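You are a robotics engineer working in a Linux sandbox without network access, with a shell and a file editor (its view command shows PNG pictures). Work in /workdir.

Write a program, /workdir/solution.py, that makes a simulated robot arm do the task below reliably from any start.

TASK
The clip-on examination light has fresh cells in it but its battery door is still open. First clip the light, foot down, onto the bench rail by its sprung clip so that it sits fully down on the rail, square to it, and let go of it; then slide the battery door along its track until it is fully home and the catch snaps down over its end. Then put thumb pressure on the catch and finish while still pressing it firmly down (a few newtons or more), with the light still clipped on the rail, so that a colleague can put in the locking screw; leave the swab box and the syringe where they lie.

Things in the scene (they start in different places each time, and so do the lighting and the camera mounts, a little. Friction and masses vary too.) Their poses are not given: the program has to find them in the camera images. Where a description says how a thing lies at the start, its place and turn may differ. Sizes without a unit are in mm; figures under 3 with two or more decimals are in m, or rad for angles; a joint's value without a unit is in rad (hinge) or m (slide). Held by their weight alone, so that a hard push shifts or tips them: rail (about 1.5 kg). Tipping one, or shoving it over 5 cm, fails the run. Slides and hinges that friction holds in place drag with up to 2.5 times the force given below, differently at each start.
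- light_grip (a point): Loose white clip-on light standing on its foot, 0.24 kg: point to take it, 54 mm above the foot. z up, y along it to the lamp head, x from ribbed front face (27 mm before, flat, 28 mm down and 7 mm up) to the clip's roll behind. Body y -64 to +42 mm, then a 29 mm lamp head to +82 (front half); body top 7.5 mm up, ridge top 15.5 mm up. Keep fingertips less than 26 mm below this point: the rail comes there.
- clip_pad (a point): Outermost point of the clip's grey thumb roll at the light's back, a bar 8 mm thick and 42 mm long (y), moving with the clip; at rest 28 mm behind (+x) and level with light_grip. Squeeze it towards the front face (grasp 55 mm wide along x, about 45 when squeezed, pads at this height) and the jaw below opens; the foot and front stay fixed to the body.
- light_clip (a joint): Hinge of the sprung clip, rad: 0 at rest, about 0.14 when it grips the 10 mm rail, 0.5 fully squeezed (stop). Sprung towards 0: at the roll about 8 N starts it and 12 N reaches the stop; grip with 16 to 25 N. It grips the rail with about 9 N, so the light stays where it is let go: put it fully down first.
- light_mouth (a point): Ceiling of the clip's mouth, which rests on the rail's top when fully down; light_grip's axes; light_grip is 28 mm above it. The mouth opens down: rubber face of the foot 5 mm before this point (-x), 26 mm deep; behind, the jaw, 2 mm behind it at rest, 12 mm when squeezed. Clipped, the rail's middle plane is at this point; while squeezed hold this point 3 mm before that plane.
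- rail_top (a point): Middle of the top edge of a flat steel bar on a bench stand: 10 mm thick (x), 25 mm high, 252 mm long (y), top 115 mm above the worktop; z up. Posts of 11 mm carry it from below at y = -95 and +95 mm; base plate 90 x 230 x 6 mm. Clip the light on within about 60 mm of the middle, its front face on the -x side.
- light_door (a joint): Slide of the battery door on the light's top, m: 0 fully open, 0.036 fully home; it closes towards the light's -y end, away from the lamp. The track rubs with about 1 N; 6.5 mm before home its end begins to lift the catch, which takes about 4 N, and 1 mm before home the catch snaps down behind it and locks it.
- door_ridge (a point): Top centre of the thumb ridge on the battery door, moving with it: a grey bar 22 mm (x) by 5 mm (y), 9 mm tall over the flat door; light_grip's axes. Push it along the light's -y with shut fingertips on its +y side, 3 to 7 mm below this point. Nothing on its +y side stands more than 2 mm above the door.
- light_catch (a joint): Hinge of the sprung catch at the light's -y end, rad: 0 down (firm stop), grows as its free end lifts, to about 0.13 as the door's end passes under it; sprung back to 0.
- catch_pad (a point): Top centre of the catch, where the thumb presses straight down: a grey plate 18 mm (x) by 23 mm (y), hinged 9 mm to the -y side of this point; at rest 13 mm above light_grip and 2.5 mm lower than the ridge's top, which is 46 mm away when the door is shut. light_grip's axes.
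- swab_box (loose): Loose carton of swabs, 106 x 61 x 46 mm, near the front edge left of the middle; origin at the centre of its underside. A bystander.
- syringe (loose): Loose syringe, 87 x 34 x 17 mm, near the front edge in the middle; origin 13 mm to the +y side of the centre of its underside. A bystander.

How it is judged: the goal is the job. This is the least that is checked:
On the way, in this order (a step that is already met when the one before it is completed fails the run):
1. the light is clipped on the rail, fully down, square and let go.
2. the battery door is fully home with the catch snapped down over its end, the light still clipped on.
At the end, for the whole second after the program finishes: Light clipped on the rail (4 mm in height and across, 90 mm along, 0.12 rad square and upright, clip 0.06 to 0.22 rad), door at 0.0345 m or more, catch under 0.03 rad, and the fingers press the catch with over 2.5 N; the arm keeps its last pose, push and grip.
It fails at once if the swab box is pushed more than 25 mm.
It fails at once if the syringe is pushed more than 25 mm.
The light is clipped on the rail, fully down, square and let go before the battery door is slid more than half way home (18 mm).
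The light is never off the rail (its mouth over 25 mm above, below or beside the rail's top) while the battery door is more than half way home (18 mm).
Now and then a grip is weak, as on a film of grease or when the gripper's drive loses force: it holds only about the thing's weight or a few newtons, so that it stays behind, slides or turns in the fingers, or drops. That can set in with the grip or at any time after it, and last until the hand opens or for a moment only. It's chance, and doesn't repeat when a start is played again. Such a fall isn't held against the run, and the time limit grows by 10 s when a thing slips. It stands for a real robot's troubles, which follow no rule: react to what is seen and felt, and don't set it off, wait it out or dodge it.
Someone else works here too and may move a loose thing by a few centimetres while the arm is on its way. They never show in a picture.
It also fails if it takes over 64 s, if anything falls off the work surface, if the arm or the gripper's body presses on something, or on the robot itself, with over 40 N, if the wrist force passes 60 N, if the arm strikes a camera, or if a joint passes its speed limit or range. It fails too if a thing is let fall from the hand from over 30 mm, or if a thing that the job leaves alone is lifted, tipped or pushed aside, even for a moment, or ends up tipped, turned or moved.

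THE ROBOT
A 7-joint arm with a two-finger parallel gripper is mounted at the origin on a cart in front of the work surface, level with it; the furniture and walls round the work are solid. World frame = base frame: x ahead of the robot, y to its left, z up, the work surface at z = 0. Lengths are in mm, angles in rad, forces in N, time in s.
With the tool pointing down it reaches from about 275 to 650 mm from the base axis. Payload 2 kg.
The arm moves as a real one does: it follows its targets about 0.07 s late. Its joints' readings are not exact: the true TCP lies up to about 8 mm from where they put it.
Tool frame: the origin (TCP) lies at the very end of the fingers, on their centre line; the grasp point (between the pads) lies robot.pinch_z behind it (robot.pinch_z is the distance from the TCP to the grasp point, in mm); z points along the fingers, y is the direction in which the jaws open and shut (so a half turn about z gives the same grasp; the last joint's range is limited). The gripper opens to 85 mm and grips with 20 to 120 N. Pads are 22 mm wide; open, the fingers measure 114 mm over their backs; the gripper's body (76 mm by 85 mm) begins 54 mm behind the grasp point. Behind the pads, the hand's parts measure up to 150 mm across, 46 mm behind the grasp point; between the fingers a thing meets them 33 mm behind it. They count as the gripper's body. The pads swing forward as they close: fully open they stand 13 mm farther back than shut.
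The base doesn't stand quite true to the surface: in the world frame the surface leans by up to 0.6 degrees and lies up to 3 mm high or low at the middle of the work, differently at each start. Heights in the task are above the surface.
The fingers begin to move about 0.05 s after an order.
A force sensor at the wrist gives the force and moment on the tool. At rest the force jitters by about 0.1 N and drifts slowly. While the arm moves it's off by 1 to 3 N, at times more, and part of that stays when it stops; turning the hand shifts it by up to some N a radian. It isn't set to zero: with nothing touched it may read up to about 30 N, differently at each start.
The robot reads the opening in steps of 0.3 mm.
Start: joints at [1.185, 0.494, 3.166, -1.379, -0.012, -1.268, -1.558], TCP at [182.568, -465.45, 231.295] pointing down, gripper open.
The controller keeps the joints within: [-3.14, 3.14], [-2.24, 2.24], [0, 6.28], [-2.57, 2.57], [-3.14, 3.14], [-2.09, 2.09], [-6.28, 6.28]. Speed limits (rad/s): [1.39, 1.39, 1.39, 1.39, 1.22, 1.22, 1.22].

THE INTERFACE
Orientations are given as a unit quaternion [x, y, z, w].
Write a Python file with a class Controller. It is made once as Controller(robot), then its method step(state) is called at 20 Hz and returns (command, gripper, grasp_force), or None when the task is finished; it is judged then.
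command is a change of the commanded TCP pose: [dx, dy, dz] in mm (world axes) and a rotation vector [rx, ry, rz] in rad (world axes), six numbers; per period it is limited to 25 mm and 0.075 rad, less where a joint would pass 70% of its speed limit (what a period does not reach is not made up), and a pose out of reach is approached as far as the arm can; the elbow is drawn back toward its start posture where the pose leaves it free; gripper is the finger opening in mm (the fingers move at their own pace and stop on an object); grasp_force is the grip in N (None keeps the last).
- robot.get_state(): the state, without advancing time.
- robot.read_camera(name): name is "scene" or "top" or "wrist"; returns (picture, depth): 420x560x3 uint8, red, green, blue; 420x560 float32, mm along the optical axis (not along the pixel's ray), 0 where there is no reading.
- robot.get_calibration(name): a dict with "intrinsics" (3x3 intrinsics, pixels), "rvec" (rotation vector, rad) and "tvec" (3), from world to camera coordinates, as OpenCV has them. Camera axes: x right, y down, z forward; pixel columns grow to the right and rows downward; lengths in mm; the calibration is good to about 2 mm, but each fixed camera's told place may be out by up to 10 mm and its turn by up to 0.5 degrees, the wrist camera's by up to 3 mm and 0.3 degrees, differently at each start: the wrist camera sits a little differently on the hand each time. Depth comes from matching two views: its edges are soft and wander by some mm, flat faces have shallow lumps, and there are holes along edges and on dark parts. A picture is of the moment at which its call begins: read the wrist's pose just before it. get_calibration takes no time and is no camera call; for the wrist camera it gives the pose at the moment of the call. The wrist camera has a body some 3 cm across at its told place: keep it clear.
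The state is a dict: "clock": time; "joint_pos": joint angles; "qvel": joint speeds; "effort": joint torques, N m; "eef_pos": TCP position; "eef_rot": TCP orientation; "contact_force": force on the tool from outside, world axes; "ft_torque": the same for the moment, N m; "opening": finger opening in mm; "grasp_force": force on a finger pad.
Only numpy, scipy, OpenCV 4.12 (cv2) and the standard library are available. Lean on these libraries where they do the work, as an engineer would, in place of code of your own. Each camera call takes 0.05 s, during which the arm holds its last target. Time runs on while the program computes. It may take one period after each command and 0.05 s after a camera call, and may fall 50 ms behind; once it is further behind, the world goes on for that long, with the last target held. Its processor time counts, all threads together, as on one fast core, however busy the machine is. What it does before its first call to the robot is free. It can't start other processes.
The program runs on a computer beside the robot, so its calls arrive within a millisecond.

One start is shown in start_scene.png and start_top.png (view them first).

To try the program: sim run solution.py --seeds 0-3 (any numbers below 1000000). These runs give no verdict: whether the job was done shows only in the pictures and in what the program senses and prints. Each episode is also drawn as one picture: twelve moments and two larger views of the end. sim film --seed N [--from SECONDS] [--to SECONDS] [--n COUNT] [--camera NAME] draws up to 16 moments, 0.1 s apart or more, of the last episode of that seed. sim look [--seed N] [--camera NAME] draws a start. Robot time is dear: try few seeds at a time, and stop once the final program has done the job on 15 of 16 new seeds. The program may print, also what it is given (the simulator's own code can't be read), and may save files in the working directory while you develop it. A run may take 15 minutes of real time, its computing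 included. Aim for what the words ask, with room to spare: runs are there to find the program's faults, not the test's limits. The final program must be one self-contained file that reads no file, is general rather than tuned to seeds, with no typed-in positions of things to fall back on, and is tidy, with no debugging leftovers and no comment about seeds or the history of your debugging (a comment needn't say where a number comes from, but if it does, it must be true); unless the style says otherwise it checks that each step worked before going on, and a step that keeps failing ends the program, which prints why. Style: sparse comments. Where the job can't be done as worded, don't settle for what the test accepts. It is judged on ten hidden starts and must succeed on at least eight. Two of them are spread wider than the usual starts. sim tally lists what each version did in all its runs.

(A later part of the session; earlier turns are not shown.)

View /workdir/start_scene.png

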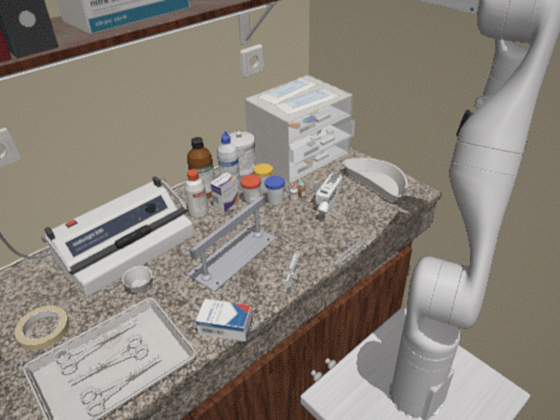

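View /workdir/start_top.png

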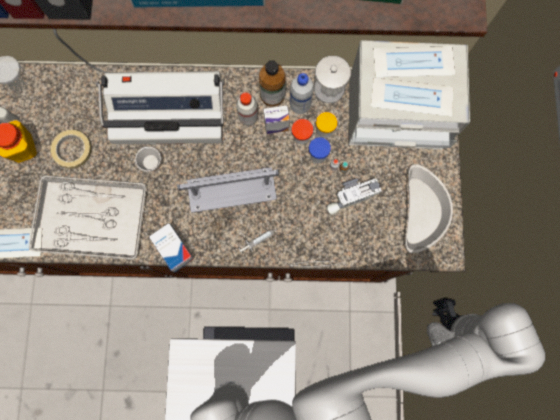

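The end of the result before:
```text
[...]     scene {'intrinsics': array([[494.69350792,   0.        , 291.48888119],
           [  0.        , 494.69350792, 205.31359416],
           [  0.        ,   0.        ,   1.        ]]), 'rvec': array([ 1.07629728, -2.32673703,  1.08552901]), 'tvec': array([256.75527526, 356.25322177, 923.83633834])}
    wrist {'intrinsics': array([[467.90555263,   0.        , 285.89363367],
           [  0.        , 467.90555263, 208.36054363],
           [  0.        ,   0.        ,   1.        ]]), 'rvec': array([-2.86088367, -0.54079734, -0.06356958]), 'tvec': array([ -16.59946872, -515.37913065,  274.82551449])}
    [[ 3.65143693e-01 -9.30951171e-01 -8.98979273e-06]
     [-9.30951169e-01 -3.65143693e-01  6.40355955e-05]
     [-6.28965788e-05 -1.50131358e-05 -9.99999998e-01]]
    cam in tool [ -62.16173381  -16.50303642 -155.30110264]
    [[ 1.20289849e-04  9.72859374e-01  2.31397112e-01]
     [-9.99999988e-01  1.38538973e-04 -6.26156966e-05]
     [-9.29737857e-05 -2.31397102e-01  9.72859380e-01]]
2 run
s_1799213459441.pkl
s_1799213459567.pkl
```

```bash
cd /workdir; cat > v.py <<'E'
import numpy as np,pickle,cv2,glob
from scipy.spatial.transform import Rotation as R
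def cloud(c,d):
    K=c['intrinsics'];Rc=R.from_rotvec(np.ravel(c['rvec'])).as_matrix()
    v,u=np.mgrid[:d.shape[0],:d.shape[1]]
    P=np.dstack([(u-K[0,2])/K[0,0]*d,(v-K[1,2])/K[1,1]*d,d])
    return (P-np.ravel(c['tvec']))@Rc
def hm(P,d,lo,hi):
    im=cv2.applyColorMap(np.clip((P[...,2]-lo)/(hi-lo)*255,0,255).astype('u1'),cv2.COLORMAP_TURBO); im[d==0]=0; return im
E
python3 -c "
from v import *
rows=[]
for f in sorted(glob.glob('d/s_*')):
    o=pickle.load(open(f,'rb')); r=[]
    for n,sl in (('top',np.s_[110:290,140:440]),('scene',np.s_[150:330,130:430])):
        c,im,d=o[n];P=cloud(c,d)
        rows.append(cv2.resize(np.hstack([im[...,::-1][sl],hm(P,d,-10,140)[sl]]),None,fx=2.5,fy=2.5,interpolation=0))
        if n=='top':
            for v,u in [(260,280),(150,200),(200,420),(220,280),(150,320),(160,340),(140,400),(100,400),(20,280)]: print(v,u,P[v,u])
cv2.imwrite('m.png',np.vstack(rows))
"
```

View /workdir/m.png

```text
260 280 [ 247.73195352 -106.7450687  1378.05402333]
150 200 [624.75137669  87.66679954  -7.45481231]
200 420 [ 478.89410955 -490.34309163   -8.15579237]
220 280 [ 432.46792252 -121.70002509   -5.54748375]
150 320 [ 618.92324291 -232.11952628   -7.74919805]
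160 340 [ 589.66272602 -283.92665227   -4.15010751]
140 400 [ 642.9166211  -447.36498544   -9.07749848]
100 400 [ 677.32132967 -400.61998233  203.4269805 ]
20 280 [ 703.20283668 -122.74042703  531.7869199 ]
260 280 [ 367.29119681 -109.52756125    7.93505883]
150 200 [663.92112179 102.54269945   5.36446177]
200 420 [ 522.08024316 -478.93068193    4.86214055]
220 280 [ 463.71875824 -110.30240693   53.8779097 ]
150 320 [ 640.72211212 -213.876478     72.23495408]
160 340 [ 629.27209706 -270.5983738    17.70683167]
140 400 [ 648.40381694 -406.48952711  125.25123784]
100 400 [ 711.75011713 -387.58146132  226.0002117 ]
20 280 [ 730.19191166 -111.81445922  545.37513902]
```

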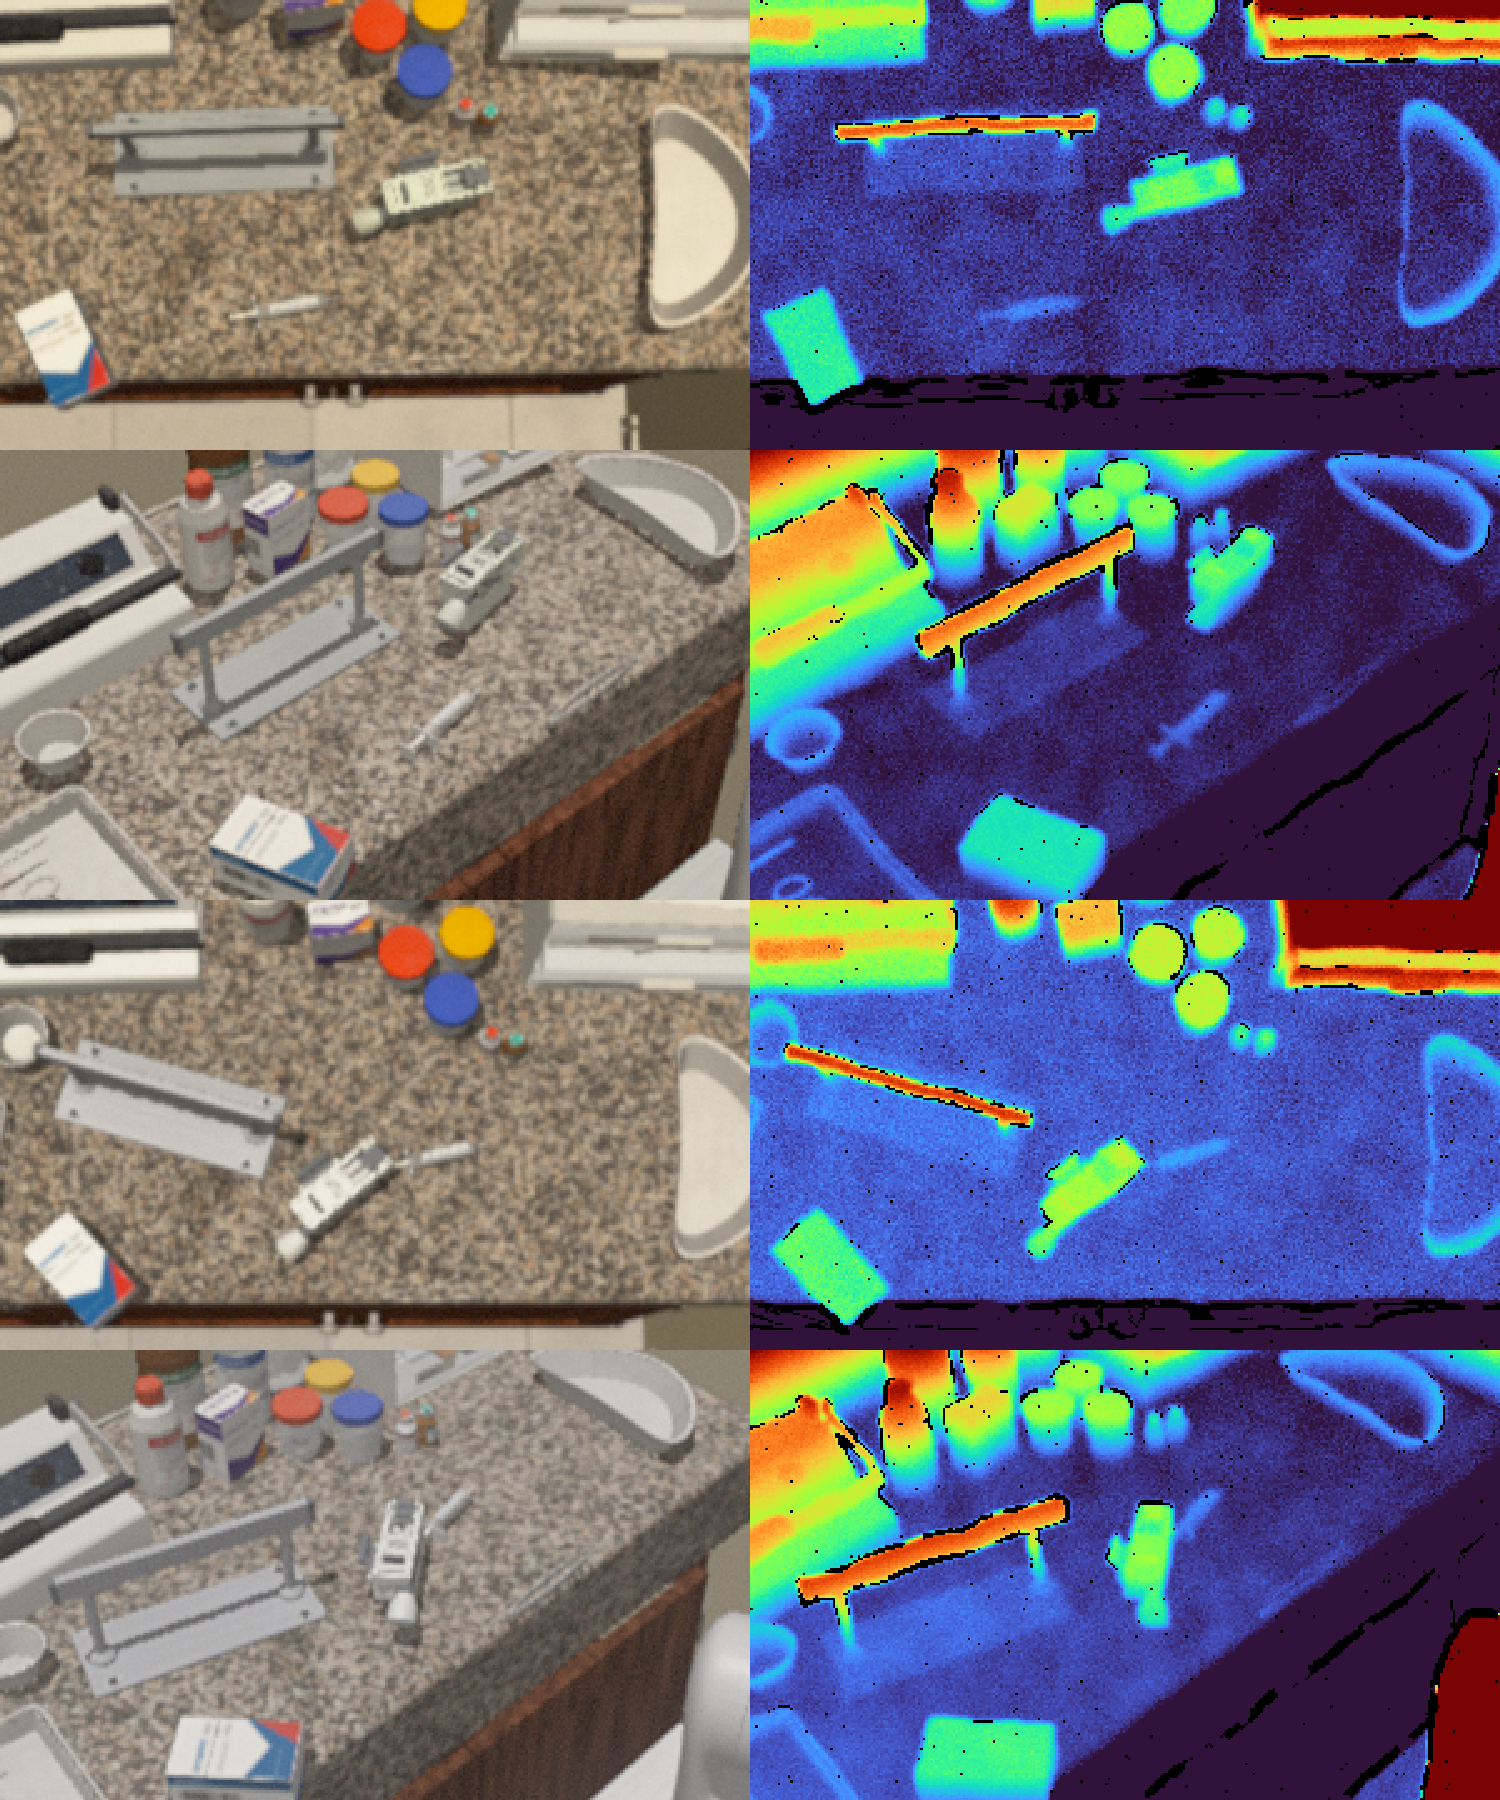

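```bash
cd /workdir; cat > base.py <<'E'
import cv2
import numpy as np
from scipy.spatial.transform import Rotation as Rot

DT = 0.05
UP = np.array([0.0, 0.0, 1.0])


def yaw_matrix(a):
    return Rot.from_rotvec(a * UP).as_matrix()

def hand(yaw):
    return yaw_matrix(yaw) @ np.array([[0, -1, 0], [-1, 0, 0], [0, 0, -1.0]])

def cloud(cal, depth):
    K = cal["intrinsics"]
    R = Rot.from_rotvec(np.ravel(cal["rvec"])).as_matrix()
    v, u = np.indices(depth.shape)
    P = np.dstack([(u - K[0, 2]) / K[0, 0] * depth, (v - K[1, 2]) / K[1, 1] * depth, depth])
    return (P - np.ravel(cal["tvec"])) @ R

def fit_plane(p, bands):
    c = np.array([0, 0, np.median(p[:, 2])])
    A = np.c_[p[:, :2], np.ones(len(p))]
    for b in bands:
        k = abs(p[:, 2] - A @ c) < b
        c = np.linalg.lstsq(A[k], p[k, 2], rcond=None)[0]
    return c

def blobs(P, mask):
    n, lab, st, _ = cv2.connectedComponentsWithStats(mask.astype('u1'))
    for i in range(1, n):
        if st[i, 4] < 60: continue
        p = P[lab == i]
        m = p[:, :2].mean(0)
        ax = np.linalg.eigh(np.cov(p[:, :2].T))[1][:, 1]
        ax = ax * np.sign(ax[1])
        q = (p[:, :2] - m) @ np.array([[ax[1], -ax[0]], ax]).T
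        lo, hi = np.percentile(q, [1, 99], axis=0)
        yield m, np.arctan2(-ax[0], ax[1]), hi - lo, np.median(p[:, 2])

def coarse(cal, d):
    P = cloud(cal, d)
    ok = (d > 0) & (P[..., 0] > 300) & (P[..., 0] < 720) & (abs(P[..., 1] + 100) < 450)
    c = fit_plane(P[ok & (abs(P[..., 2]) < 30)][::5], (10, 5, 4))
    P[..., 2] -= P[..., :2] @ c[:2] + c[2]
    h = P[..., 2]
    r = min(blobs(P, ok & (h > 95) & (h < 135)), key=lambda b: abs(b[2][1] - 250) + 3 * abs(b[2][0] - 14))
    l = min(blobs(P, ok & (h > 35) & (h < 85)), key=lambda b: abs(b[2][1] - 142) + 2 * abs(b[2][0] - 52) + 2 * abs(b[3] - 59))
    return r, l

class Base:
    def __init__(s, robot):
        s.robot = robot; s.grip = 85; s.force = 20; s.plan = s.run()
    def step(s, st):
        s.st = st; s.p = np.array(st['eef_pos']); s.R = Rot.from_quat(st['eef_rot']).as_matrix()
        c = next(s.plan, None)
        return None if c is None else (c, s.grip, s.force)
    def wait(s, t):
        for _ in range(round(t / DT)): yield np.zeros(6)
    def move(s, p, R, v=250, w=0.7):
        for _ in range(2):
            d = np.r_[p - s.p, Rot.from_matrix(R @ s.R.T).as_rotvec()]
            T = max(1.5 * np.linalg.norm(d[:3]) / v, 1.5 * np.linalg.norm(d[3:]) / w, 0.1)
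            u = np.linspace(0, 1, int(T / DT) + 2)
            for k in np.diff(u * u * (3 - 2 * u)): yield d * k
            yield from s.wait(0.3)
E
cat base.py > p1.py; cat >> p1.py <<'E'
import pickle,time
class Controller(Base):
    def snap(s,tag):
        c=s.robot.get_calibration('wrist'); st=s.robot.get_state()
        s.o[tag]=(c,)+tuple(s.robot.read_camera('wrist'))+(st,)
        print(tag,st['clock'],st['eef_pos'].round(1),st['joint_pos'].round(2),st['contact_force'].round(1),st['opening'])
    def run(s):
        s.o={}
        c=s.robot.get_calibration('top'); im,d=s.robot.read_camera('top'); s.o['top']=(c,im,d)
        r,l=coarse(c,d); print(r,l); s.o['r']=r; s.o['l']=l
        yield from s.move(np.r_[l[0],230],hand(l[1])); s.snap('l230')
        yield from s.move(np.r_[l[0],140],hand(l[1])); s.snap('l140');s.snap('l140b')
        yield from s.move(np.r_[l[0],95],hand(l[1])); s.snap('l95')
        yield from s.move(np.r_[l[0],200],hand(l[1]))
        yield from s.move(np.r_[r[0],200],hand(r[1])); s.snap('r200')
        yield from s.move(np.r_[r[0],150],hand(r[1])); s.snap('r150')
        s.grip=0
        yield from s.wait(1.5); s.snap('shut')
        pickle.dump(s.o,open('d/w_%d.pkl'%int(time.time()*1000),'wb'))
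E
sim run p1.py --seeds 0-2; ls d
```

```text
seed 0: ran (14.6 s)
  peaks (forces smoothed over 0.04 s; joint_speed as a share of its limit): {'wrist_N': 2.28, 'joint_speed': 0.7}
  printed:
    (array([546.00408547,  78.85435807]), np.float64(-0.2933680610193712), array([ 11.41135179, 241.14572664]), np.float64(107.98295275046411)) (array([450.1477086 , -92.46362067]), np.float64(0.7546677604421), array([ 57.36500171, 138.73269522]), np.float64(55.5822118127663))
    l230 3.6 [450.1 -92.5 230. ] [ 0.28  0.41  3.03 -1.53  0.05 -1.21 -2.22] [ 2.3  5.5 -9.2] 85.13600000000001
    l140 4.95 [450.2 -92.5 140.2] [ 0.25  0.51  3.08 -1.68  0.04 -0.95 -2.21] [ 2.3  5.6 -9.2] 85.13600000000001
    l140b 5.0 [450.2 -92.5 140.2] [ 0.24  0.51  3.08 -1.68  0.03 -0.95 -2.21] [ 2.2  5.6 -9. ] 85.13600000000001
    l95 6.1 [450.3 -92.5  95.3] [ 0.23  0.57  3.11 -1.74  0.02 -0.83 -2.2 ] [ 2.4  5.7 -9.1] 85.13600000000001
    r200 10.55 [546.   78.8 200. ] [-0.21  0.64  3.27 -1.23 -0.08 -1.28 -3.52] [ 3.6  5.1 -9. ] 85.13600000000001
    r150 11.7 [546.1  78.9 150.3] [-0.19  0.68  3.23 -1.32 -0.06 -1.14 -3.53] [ 3.3  5.1 -9.4] 85.13600000000001
    shut 13.25 [546.1  78.9 150.3] [-0.18  0.68  3.2  -1.32 -0.04 -1.14 -3.54] [ 3.5  5.1 -9.2] 0.0
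seed 1: ran (13.45 s)
  peaks (forces smoothed over 0.04 s; joint_speed as a share of its limit): {'wrist_N': 2.33, 'joint_speed': 0.63}
  printed:
    (array([568.16923237,   9.65094136]), np.float64(0.019214994589190557), array([ 14.19513956, 243.91945625]), np.float64(108.66718827297002)) (array([ 513.84322477, -199.14278902]), np.float64(0.3140651222713585), array([ 55.58821812, 138.79078582]), np.float64(54.26026620827513))
    l230 3.4 [ 513.8 -199.2  230. ] [ 0.38  0.62  3.13 -1.17  0.01 -1.35 -2.46] [ 0.7 -5.  -2.1] 85.13600000000001
    l140 4.75 [ 513.9 -199.2  140.3] [ 0.37  0.69  3.15 -1.33 -0.   -1.11 -2.45] [ 0.8 -5.  -2.5] 85.13600000000001
    l140b 4.8 [ 513.9 -199.2  140.3] [ 0.37  0.69  3.15 -1.33 -0.   -1.11 -2.45] [ 0.8 -5.  -2.5] 85.13600000000001
    l95 5.9 [ 514.  -199.2   95.4] [ 0.37  0.75  3.15 -1.39 -0.01 -1.   -2.45] [ 0.7 -5.1 -2.2] 85.13600000000001
    r200 9.4 [568.2   9.5 200. ] [-0.04  0.68  3.2  -1.16 -0.04 -1.31 -3.11] [ 0.6 -5.3 -2.3] 85.13600000000001
    r150 10.55 [568.3   9.7 150.3] [-0.04  0.72  3.19 -1.24 -0.03 -1.18 -3.11] [ 0.8 -5.3 -2.3] 85.13600000000001
    shut 12.1 [568.3   9.7 150.3] [-0.03  0.72  3.18 -1.24 -0.03 -1.18 -3.12] [ 0.7 -5.3 -2.4] 0.0
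seed 2: stopped at 4.51 s: the force at the wrist passed 60 N (4.51 s)
  peaks (forces smoothed over 0.04 s; joint_speed as a share of its limit): {'wrist_N': 64.72, 'joint_speed': 0.7}
  printed:
    (array([515.22378099,  69.28411933]), np.float64(-0.24903347692501887), array([ 11.93583162, 245.43031272]), np.float64(107.40557216014243)) (array([ 670.74706591, -339.90932776]), np.float64(-0.28817614679916886), array([ 49.37387502, 155.49559652]), np.float64(59.849592437573016))
    l230 4.15 [ 625.2 -317.9  211.1] [ 0.47  1.21  3.31 -0.01 -0.16 -1.89 -2.95] [-0.5 -2.2 -7.6] 85.13600000000001
seed 0 drawn, picture: /workdir/pics/film_5_0.png
seed 1 drawn, picture: /workdir/pics/film_5_1.png
seed 2 drawn, picture: /workdir/pics/film_5_2.png
3 run
s_1799213459441.pkl
s_1799213459567.pkl
w_1799213530037.pkl
w_1799213531190.pkl
```

```bash
cd /workdir; python3 -c "
from v import *
o=pickle.load(open(sorted(glob.glob('d/w_*'))[0],'rb'))
rows=[]
for n,lo,hi in (('l230',30,75),('l140',30,75),('l95',30,75),('r200',80,125),('r150',80,125),('shut',80,200)):
    c,im,d,st=o[n];P=cloud(c,d)
    rows.append(np.hstack([im[...,::-1],hm(P,d,lo,hi)]))
cv2.imwrite('m.png',np.hstack([np.vstack(rows[:3]),np.vstack(rows[3:])]))
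cv2.imwrite('m2.png',cv2.resize(rows[2],None,fx=1.8,fy=1.8))
"
```

View /workdir/m.png

View /workdir/m2.png

View /workdir/pics/film_5_0.png

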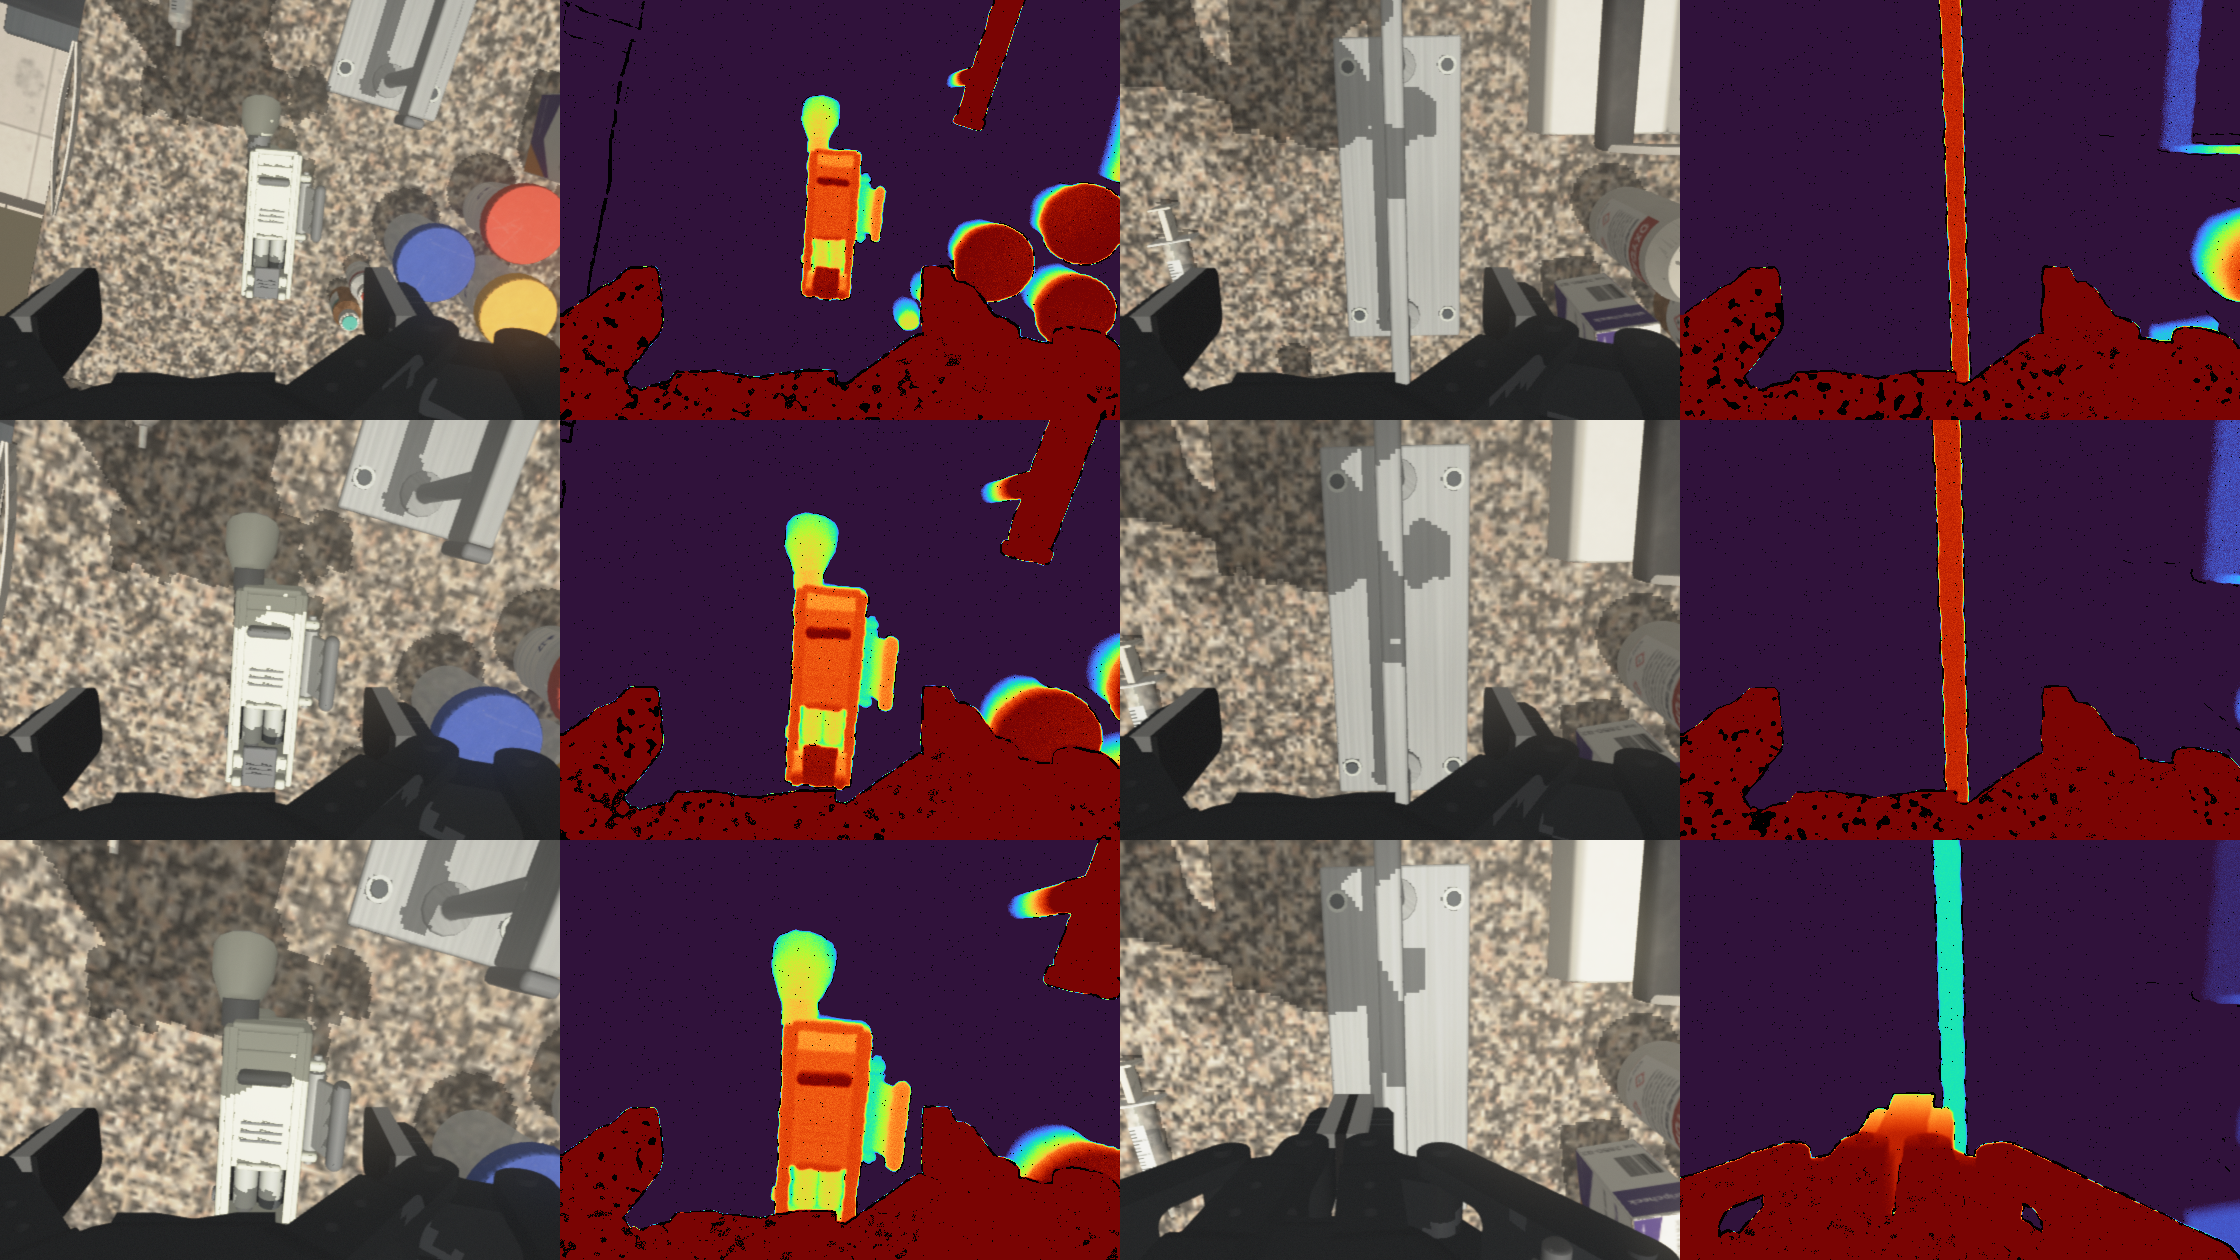

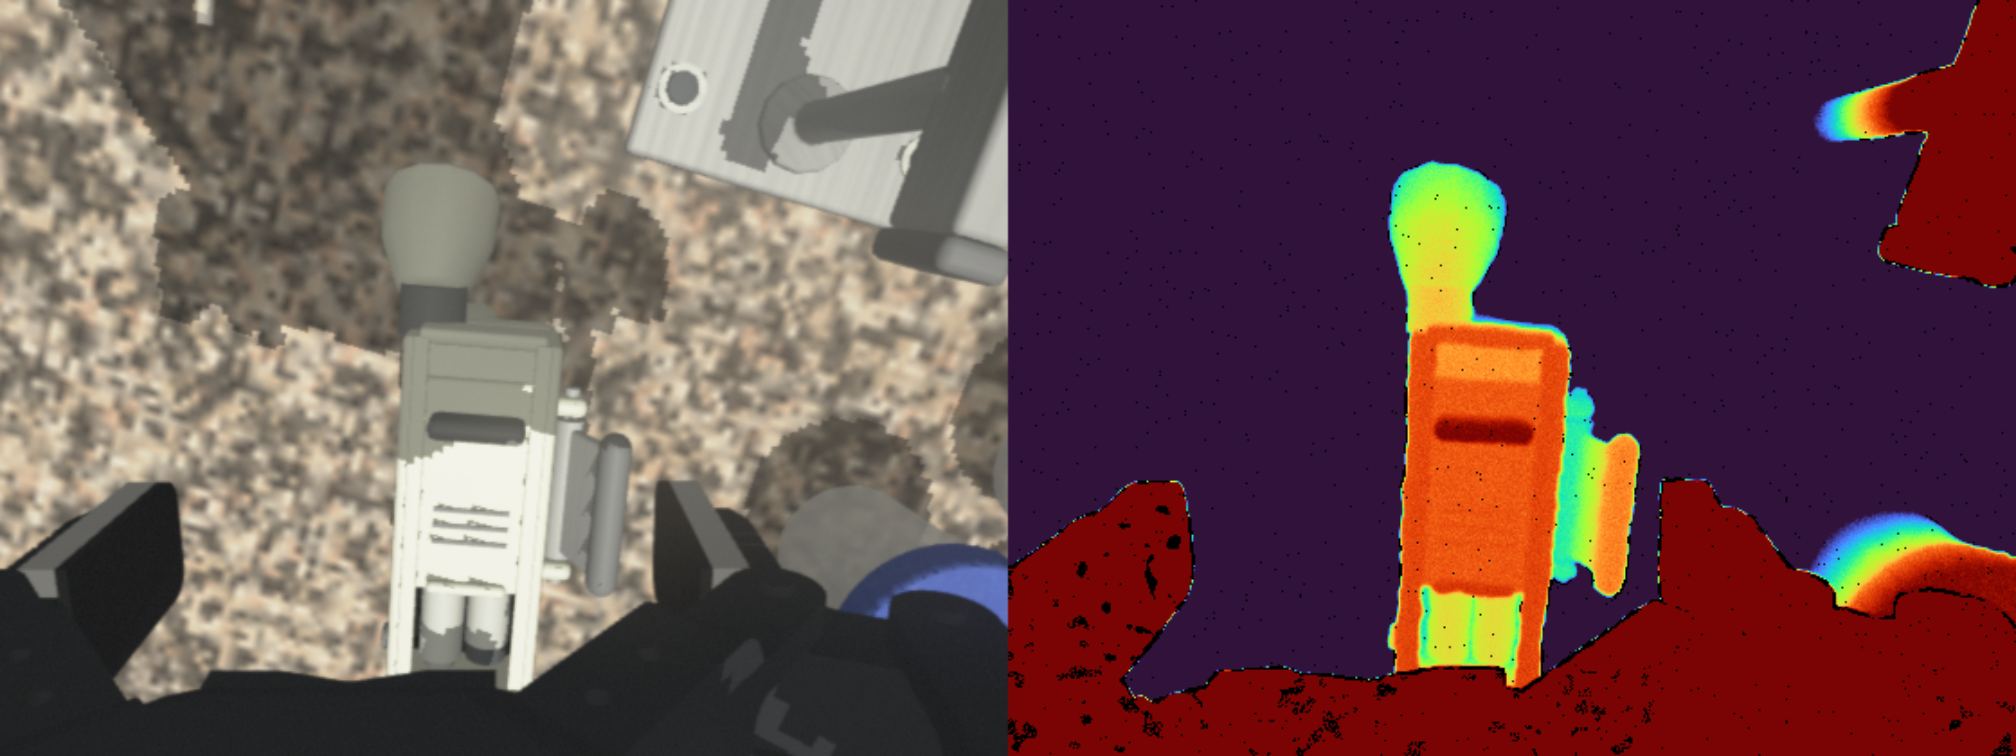

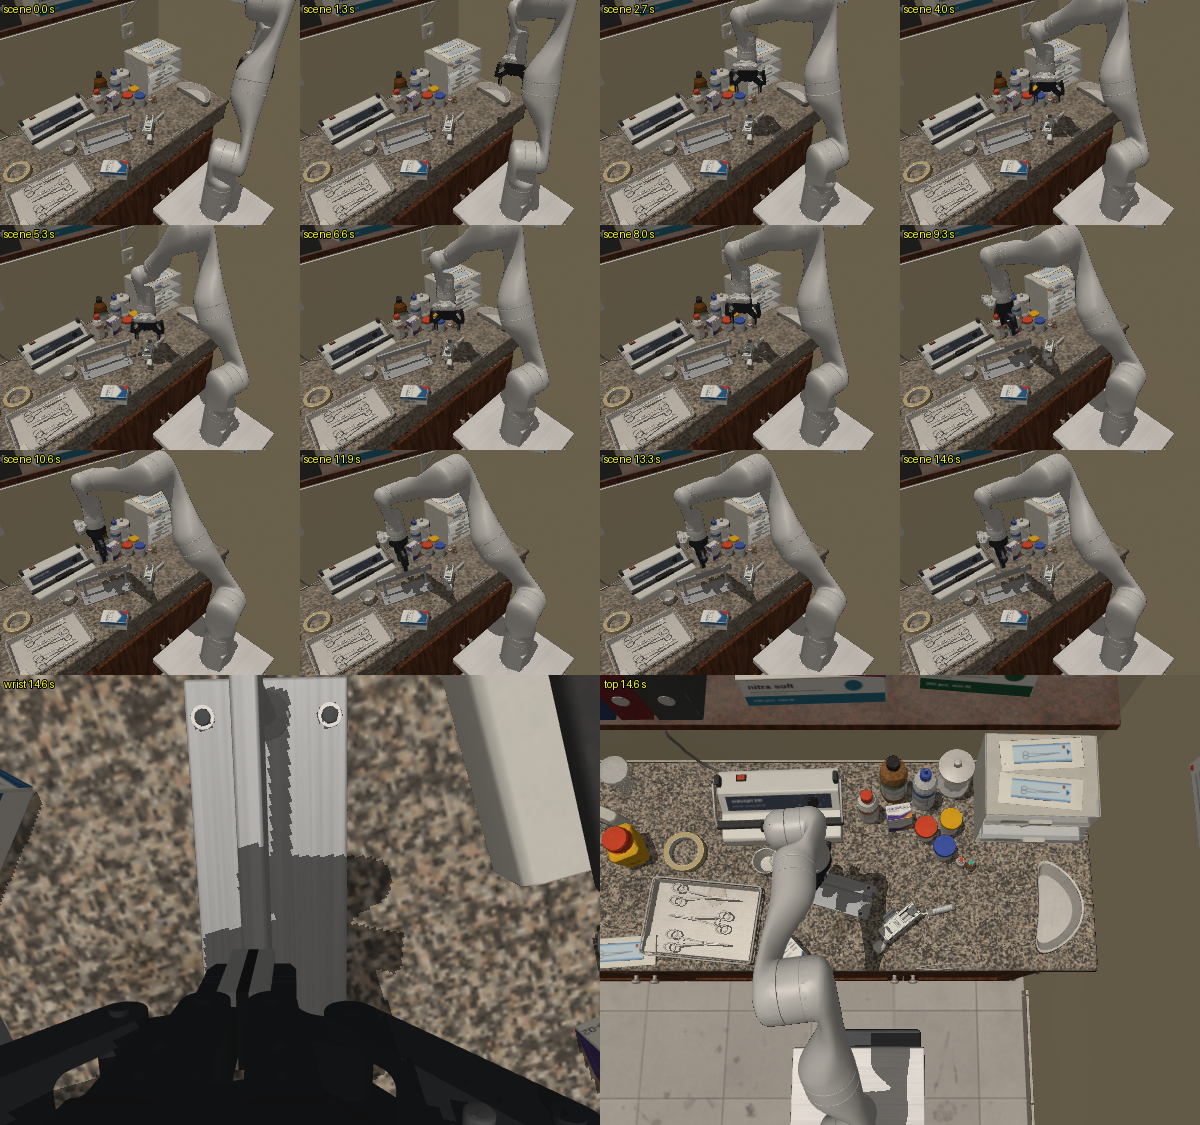

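```bash
cd /workdir; cat > a.py <<'E'
from v import *
from scipy.interpolate import griddata
np.set_printoptions(linewidth=220,precision=1,suppress=True)
rows=[]
for f in sorted(glob.glob('d/w_*')):
  o=pickle.load(open(f,'rb'))
  for n in ('l230','l140','l95'):
    c,im,d,st=o[n];P=cloud(c,d)
    Rt=R.from_quat(st['eef_rot']).as_matrix()
    k=(d>0)&(np.linalg.norm(P[...,:2]-o['l'][0],axis=2)<95)
    tz=np.median(P[k&(P[...,2]<12)][:,2])
    p=P[k&(P[...,2]>tz+56)&(P[...,2]<tz+75)]
    (cx,cy),(w,h),a=cv2.minAreaRect(p[np.abs((p[:,:2]-o['l'][0])@Rt[:2,1])<24][:,:2].astype('f4'))
    print(n,tz,cx,cy,w,h,a)
    if n=='l140':
        a=np.radians(a-(90 if w>h else 0)); Rz=R.from_rotvec([0,0,a]).as_matrix()
        q=(P[k]-[cx,cy,tz+54])@Rz+[0,-11,0]
        gx,gy=np.meshgrid(np.arange(-40,50,.2),np.arange(90,-80,-.2))
        kk=q[:,2]>-25
        from scipy.spatial import cKDTree
        dd,ii=cKDTree(q[kk,:2]).query(np.dstack([gx,gy]))
        H=q[kk,2][ii]; C=im[k][kk][ii][...,::-1].copy(); C[dd>.8]=0
        A=hm(np.dstack([H,H,H]),dd<.8,-15,18)
        for I in (A,C):
            for x in range(-40,50,10): I[:,(x+40)*5]//=2
            for y in range(-70,90,10): I[(90-y)*5]//=2
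        rows+=[A,C]
        print('along',[(y,round(float(np.median(H[(abs(gx)<6)&(abs(gy-y)<.5)])),1)) for y in range(-68,46,2)])
        print('across',[(x,round(float(np.median(H[(abs(gy)<12)&(abs(gx-x)<.5)])),1)) for x in range(-22,42,1)])
cv2.imwrite('m.png',np.hstack(rows))
rows=[]
for f in sorted(glob.glob('d/w_*')):
  o=pickle.load(open(f,'rb'))
  for n in ('l230','shut'):
    c,im,d,st=o[n];P=cloud(c,d)
    Rt=R.from_quat(st['eef_rot']).as_matrix()
    q=((P-st['eef_pos'])@Rt)[d>0]; q=q[(q[:,2]<10)&(q[:,2]>-70)]
    I=np.zeros((400,1100,3),'u1')
    for x,y,z in q:
        if abs(y)<70 and abs(x)<25 and z>-70:
            I[int((z+70)*5),int((y+70)*5)]=255
            I[int((z+70)*5),int((x+30)*5)+750]=(255,128,0) if y>0 else (0,128,255)
    I[::50,:,1]=120; I[:,::50,1]=120
    rows.append(I)
cv2.imwrite('m2.png',np.hstack([np.vstack(rows[:2]),np.vstack(rows[2:])]))
E
python3 a.py
```

View /workdir/m.png

View /workdir/m2.png

```text
l230 6.412343585182258 527.3690185546875 -224.08529663085938 36.172122955322266 110.80785369873047 13.786608695983887
l140 6.004729100234581 526.2941284179688 -225.22218322753906 40.38137435913086 116.63671112060547 17.90650749206543
along [(-68, -0.2), (-66, 2.3), (-64, 5.1), (-62, 8.6), (-60, 11.3), (-58, 13.1), (-56, 13.5), (-54, 13.3), (-52, 13.8), (-50, 13.6), (-48, 13.9), (-46, 13.1), (-44, 13.2), (-42, 12.8), (-40, 6.1), (-38, 12.3), (-36, -3.7), (-34, -3.6), (-32, -3.3), (-30, -3.7), (-28, -3.5), (-26, -3.7), (-24, -3.1), (-22, -0.5), (-20, 3.1), (-18, 6.7), (-16, 9.3), (-14, 7.3), (-12, 6.5), (-10, 6.6), (-8, 6.6), (-6, 7.0), (-4, 7.0), (-2, 6.8), (0, 6.8), (2, 6.5), (4, 6.7), (6, 6.6), (8, 6.6), (10, 6.6), (12, 6.5), (14, 6.5), (16, 6.3), (18, 6.7), (20, 7.9), (22, 13.1), (24, 15.5), (26, 15.0), (28, 158.9), (30, 7.0), (32, 6.5), (34, 6.2), (36, 3.0), (38, 2.8), (40, 2.8), (42, 4.0), (44, 7.0)]
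across [(-22, -5.9), (-21, -7.8), (-20, -8.6), (-19, -10.3), (-18, -10.3), (-17, -6.4), (-16, 2.2), (-15, 5.2), (-14, 7.1), (-13, 7.7), (-12, 8.0), (-11, 8.0), (-10, 7.5), (-9, 6.9), (-8, 6.7), (-7, 6.7), (-6, 6.8), (-5, 6.7), (-4, 6.7), (-3, 6.8), (-2, 6.7), (-1, 6.7), (0, 6.8), (1, 6.6), (2, 6.6), (3, 6.6), (4, 6.8), (5, 6.7), (6, 6.7), (7, 6.7), (8, 6.7), (9, 6.7), (10, 6.7), (11, 6.8), (12, 6.8), (13, 6.9), (14, 7.4), (15, 7.9), (16, 7.9), (17, 8.0), (18, 7.5), (19, 6.8), (20, 3.8), (21, -3.8), (22, -11.2), (23, -13.6), (24, -13.6), (25, -13.2), (26, -12.3), (27, -10.3), (28, -8.4), (29, -6.5), (30, -5.0), (31, -2.4), (32, 2.6), (33, 3.5), (34, 4.0), (35, 4.2), (36, 4.0), (37, 3.5), (38, 2.2), (39, -4.2), (40, -5.5), (41, -10.5)]
l95 5.763611457000872 524.4583129882812 -212.3463134765625 37.09821319580078 90.03209686279297 12.94001579284668
l230 8.93732967228031 458.3311767578125 -100.20022583007812 36.006893157958984 110.35700988769531 40.26032257080078
l140 8.509533460480014 467.2229919433594 -107.67906951904297 41.872901916503906 133.71646118164062 39.528602600097656
along [(-68, -13.3), (-66, 21.6), (-64, 21.6), (-62, 21.6), (-60, -2.8), (-58, 0.4), (-56, 3.2), (-54, 5.3), (-52, 9.2), (-50, 11.9), (-48, 13.2), (-46, 13.5), (-44, 13.4), (-42, 13.7), (-40, 13.6), (-38, 13.5), (-36, 12.9), (-34, 13.2), (-32, 12.4), (-30, 12.5), (-28, 11.7), (-26, -3.6), (-24, -3.6), (-22, -3.3), (-20, -3.6), (-18, -3.5), (-16, -3.5), (-14, -3.5), (-12, -1.9), (-10, 2.2), (-8, 6.3), (-6, 9.4), (-4, 7.1), (-2, 6.8), (0, 6.6), (2, 6.8), (4, 6.8), (6, 6.9), (8, 6.8), (10, 6.7), (12, 6.8), (14, 7.0), (16, 6.9), (18, 6.8), (20, 6.8), (22, 160.8), (24, 6.5), (26, 6.4), (28, 6.4), (30, 6.6), (32, 10.8), (34, 14.7), (36, 15.2), (38, 6.8), (40, 6.4), (42, 6.3), (44, 5.8)]
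across [(-22, -7.2), (-21, -5.5), (-20, 4.3), (-19, 6.3), (-18, 7.3), (-17, 7.8), (-16, 7.8), (-15, 7.8), (-14, 7.5), (-13, 6.6), (-12, 6.5), (-11, 6.5), (-10, 6.7), (-9, 6.7), (-8, 6.6), (-7, 6.4), (-6, 6.5), (-5, 6.7), (-4, 6.7), (-3, 6.8), (-2, 6.8), (-1, 6.7), (0, 6.8), (1, 6.7), (2, 6.8), (3, 6.8), (4, 6.7), (5, 6.9), (6, 6.7), (7, 6.7), (8, 6.6), (9, 6.4), (10, 7.2), (11, 7.9), (12, 8.3), (13, 8.1), (14, 8.0), (15, 7.3), (16, 1.2), (17, -9.9), (18, -14.3), (19, -14.0), (20, -13.6), (21, -13.1), (22, -12.4), (23, -11.1), (24, -9.1), (25, -7.6), (26, -5.4), (27, -3.1), (28, 1.9), (29, 3.3), (30, 3.8), (31, 3.9), (32, 3.8), (33, 3.3), (34, 1.2), (35, -4.3), (36, -9.6), (37, -16.7), (38, -19.7), (39, -10.1), (40, 89.2), (41, 92.2)]
l95 8.243261648106271 455.9436340332031 -97.05300903320312 37.230262756347656 103.55682373046875 41.13233947753906
```

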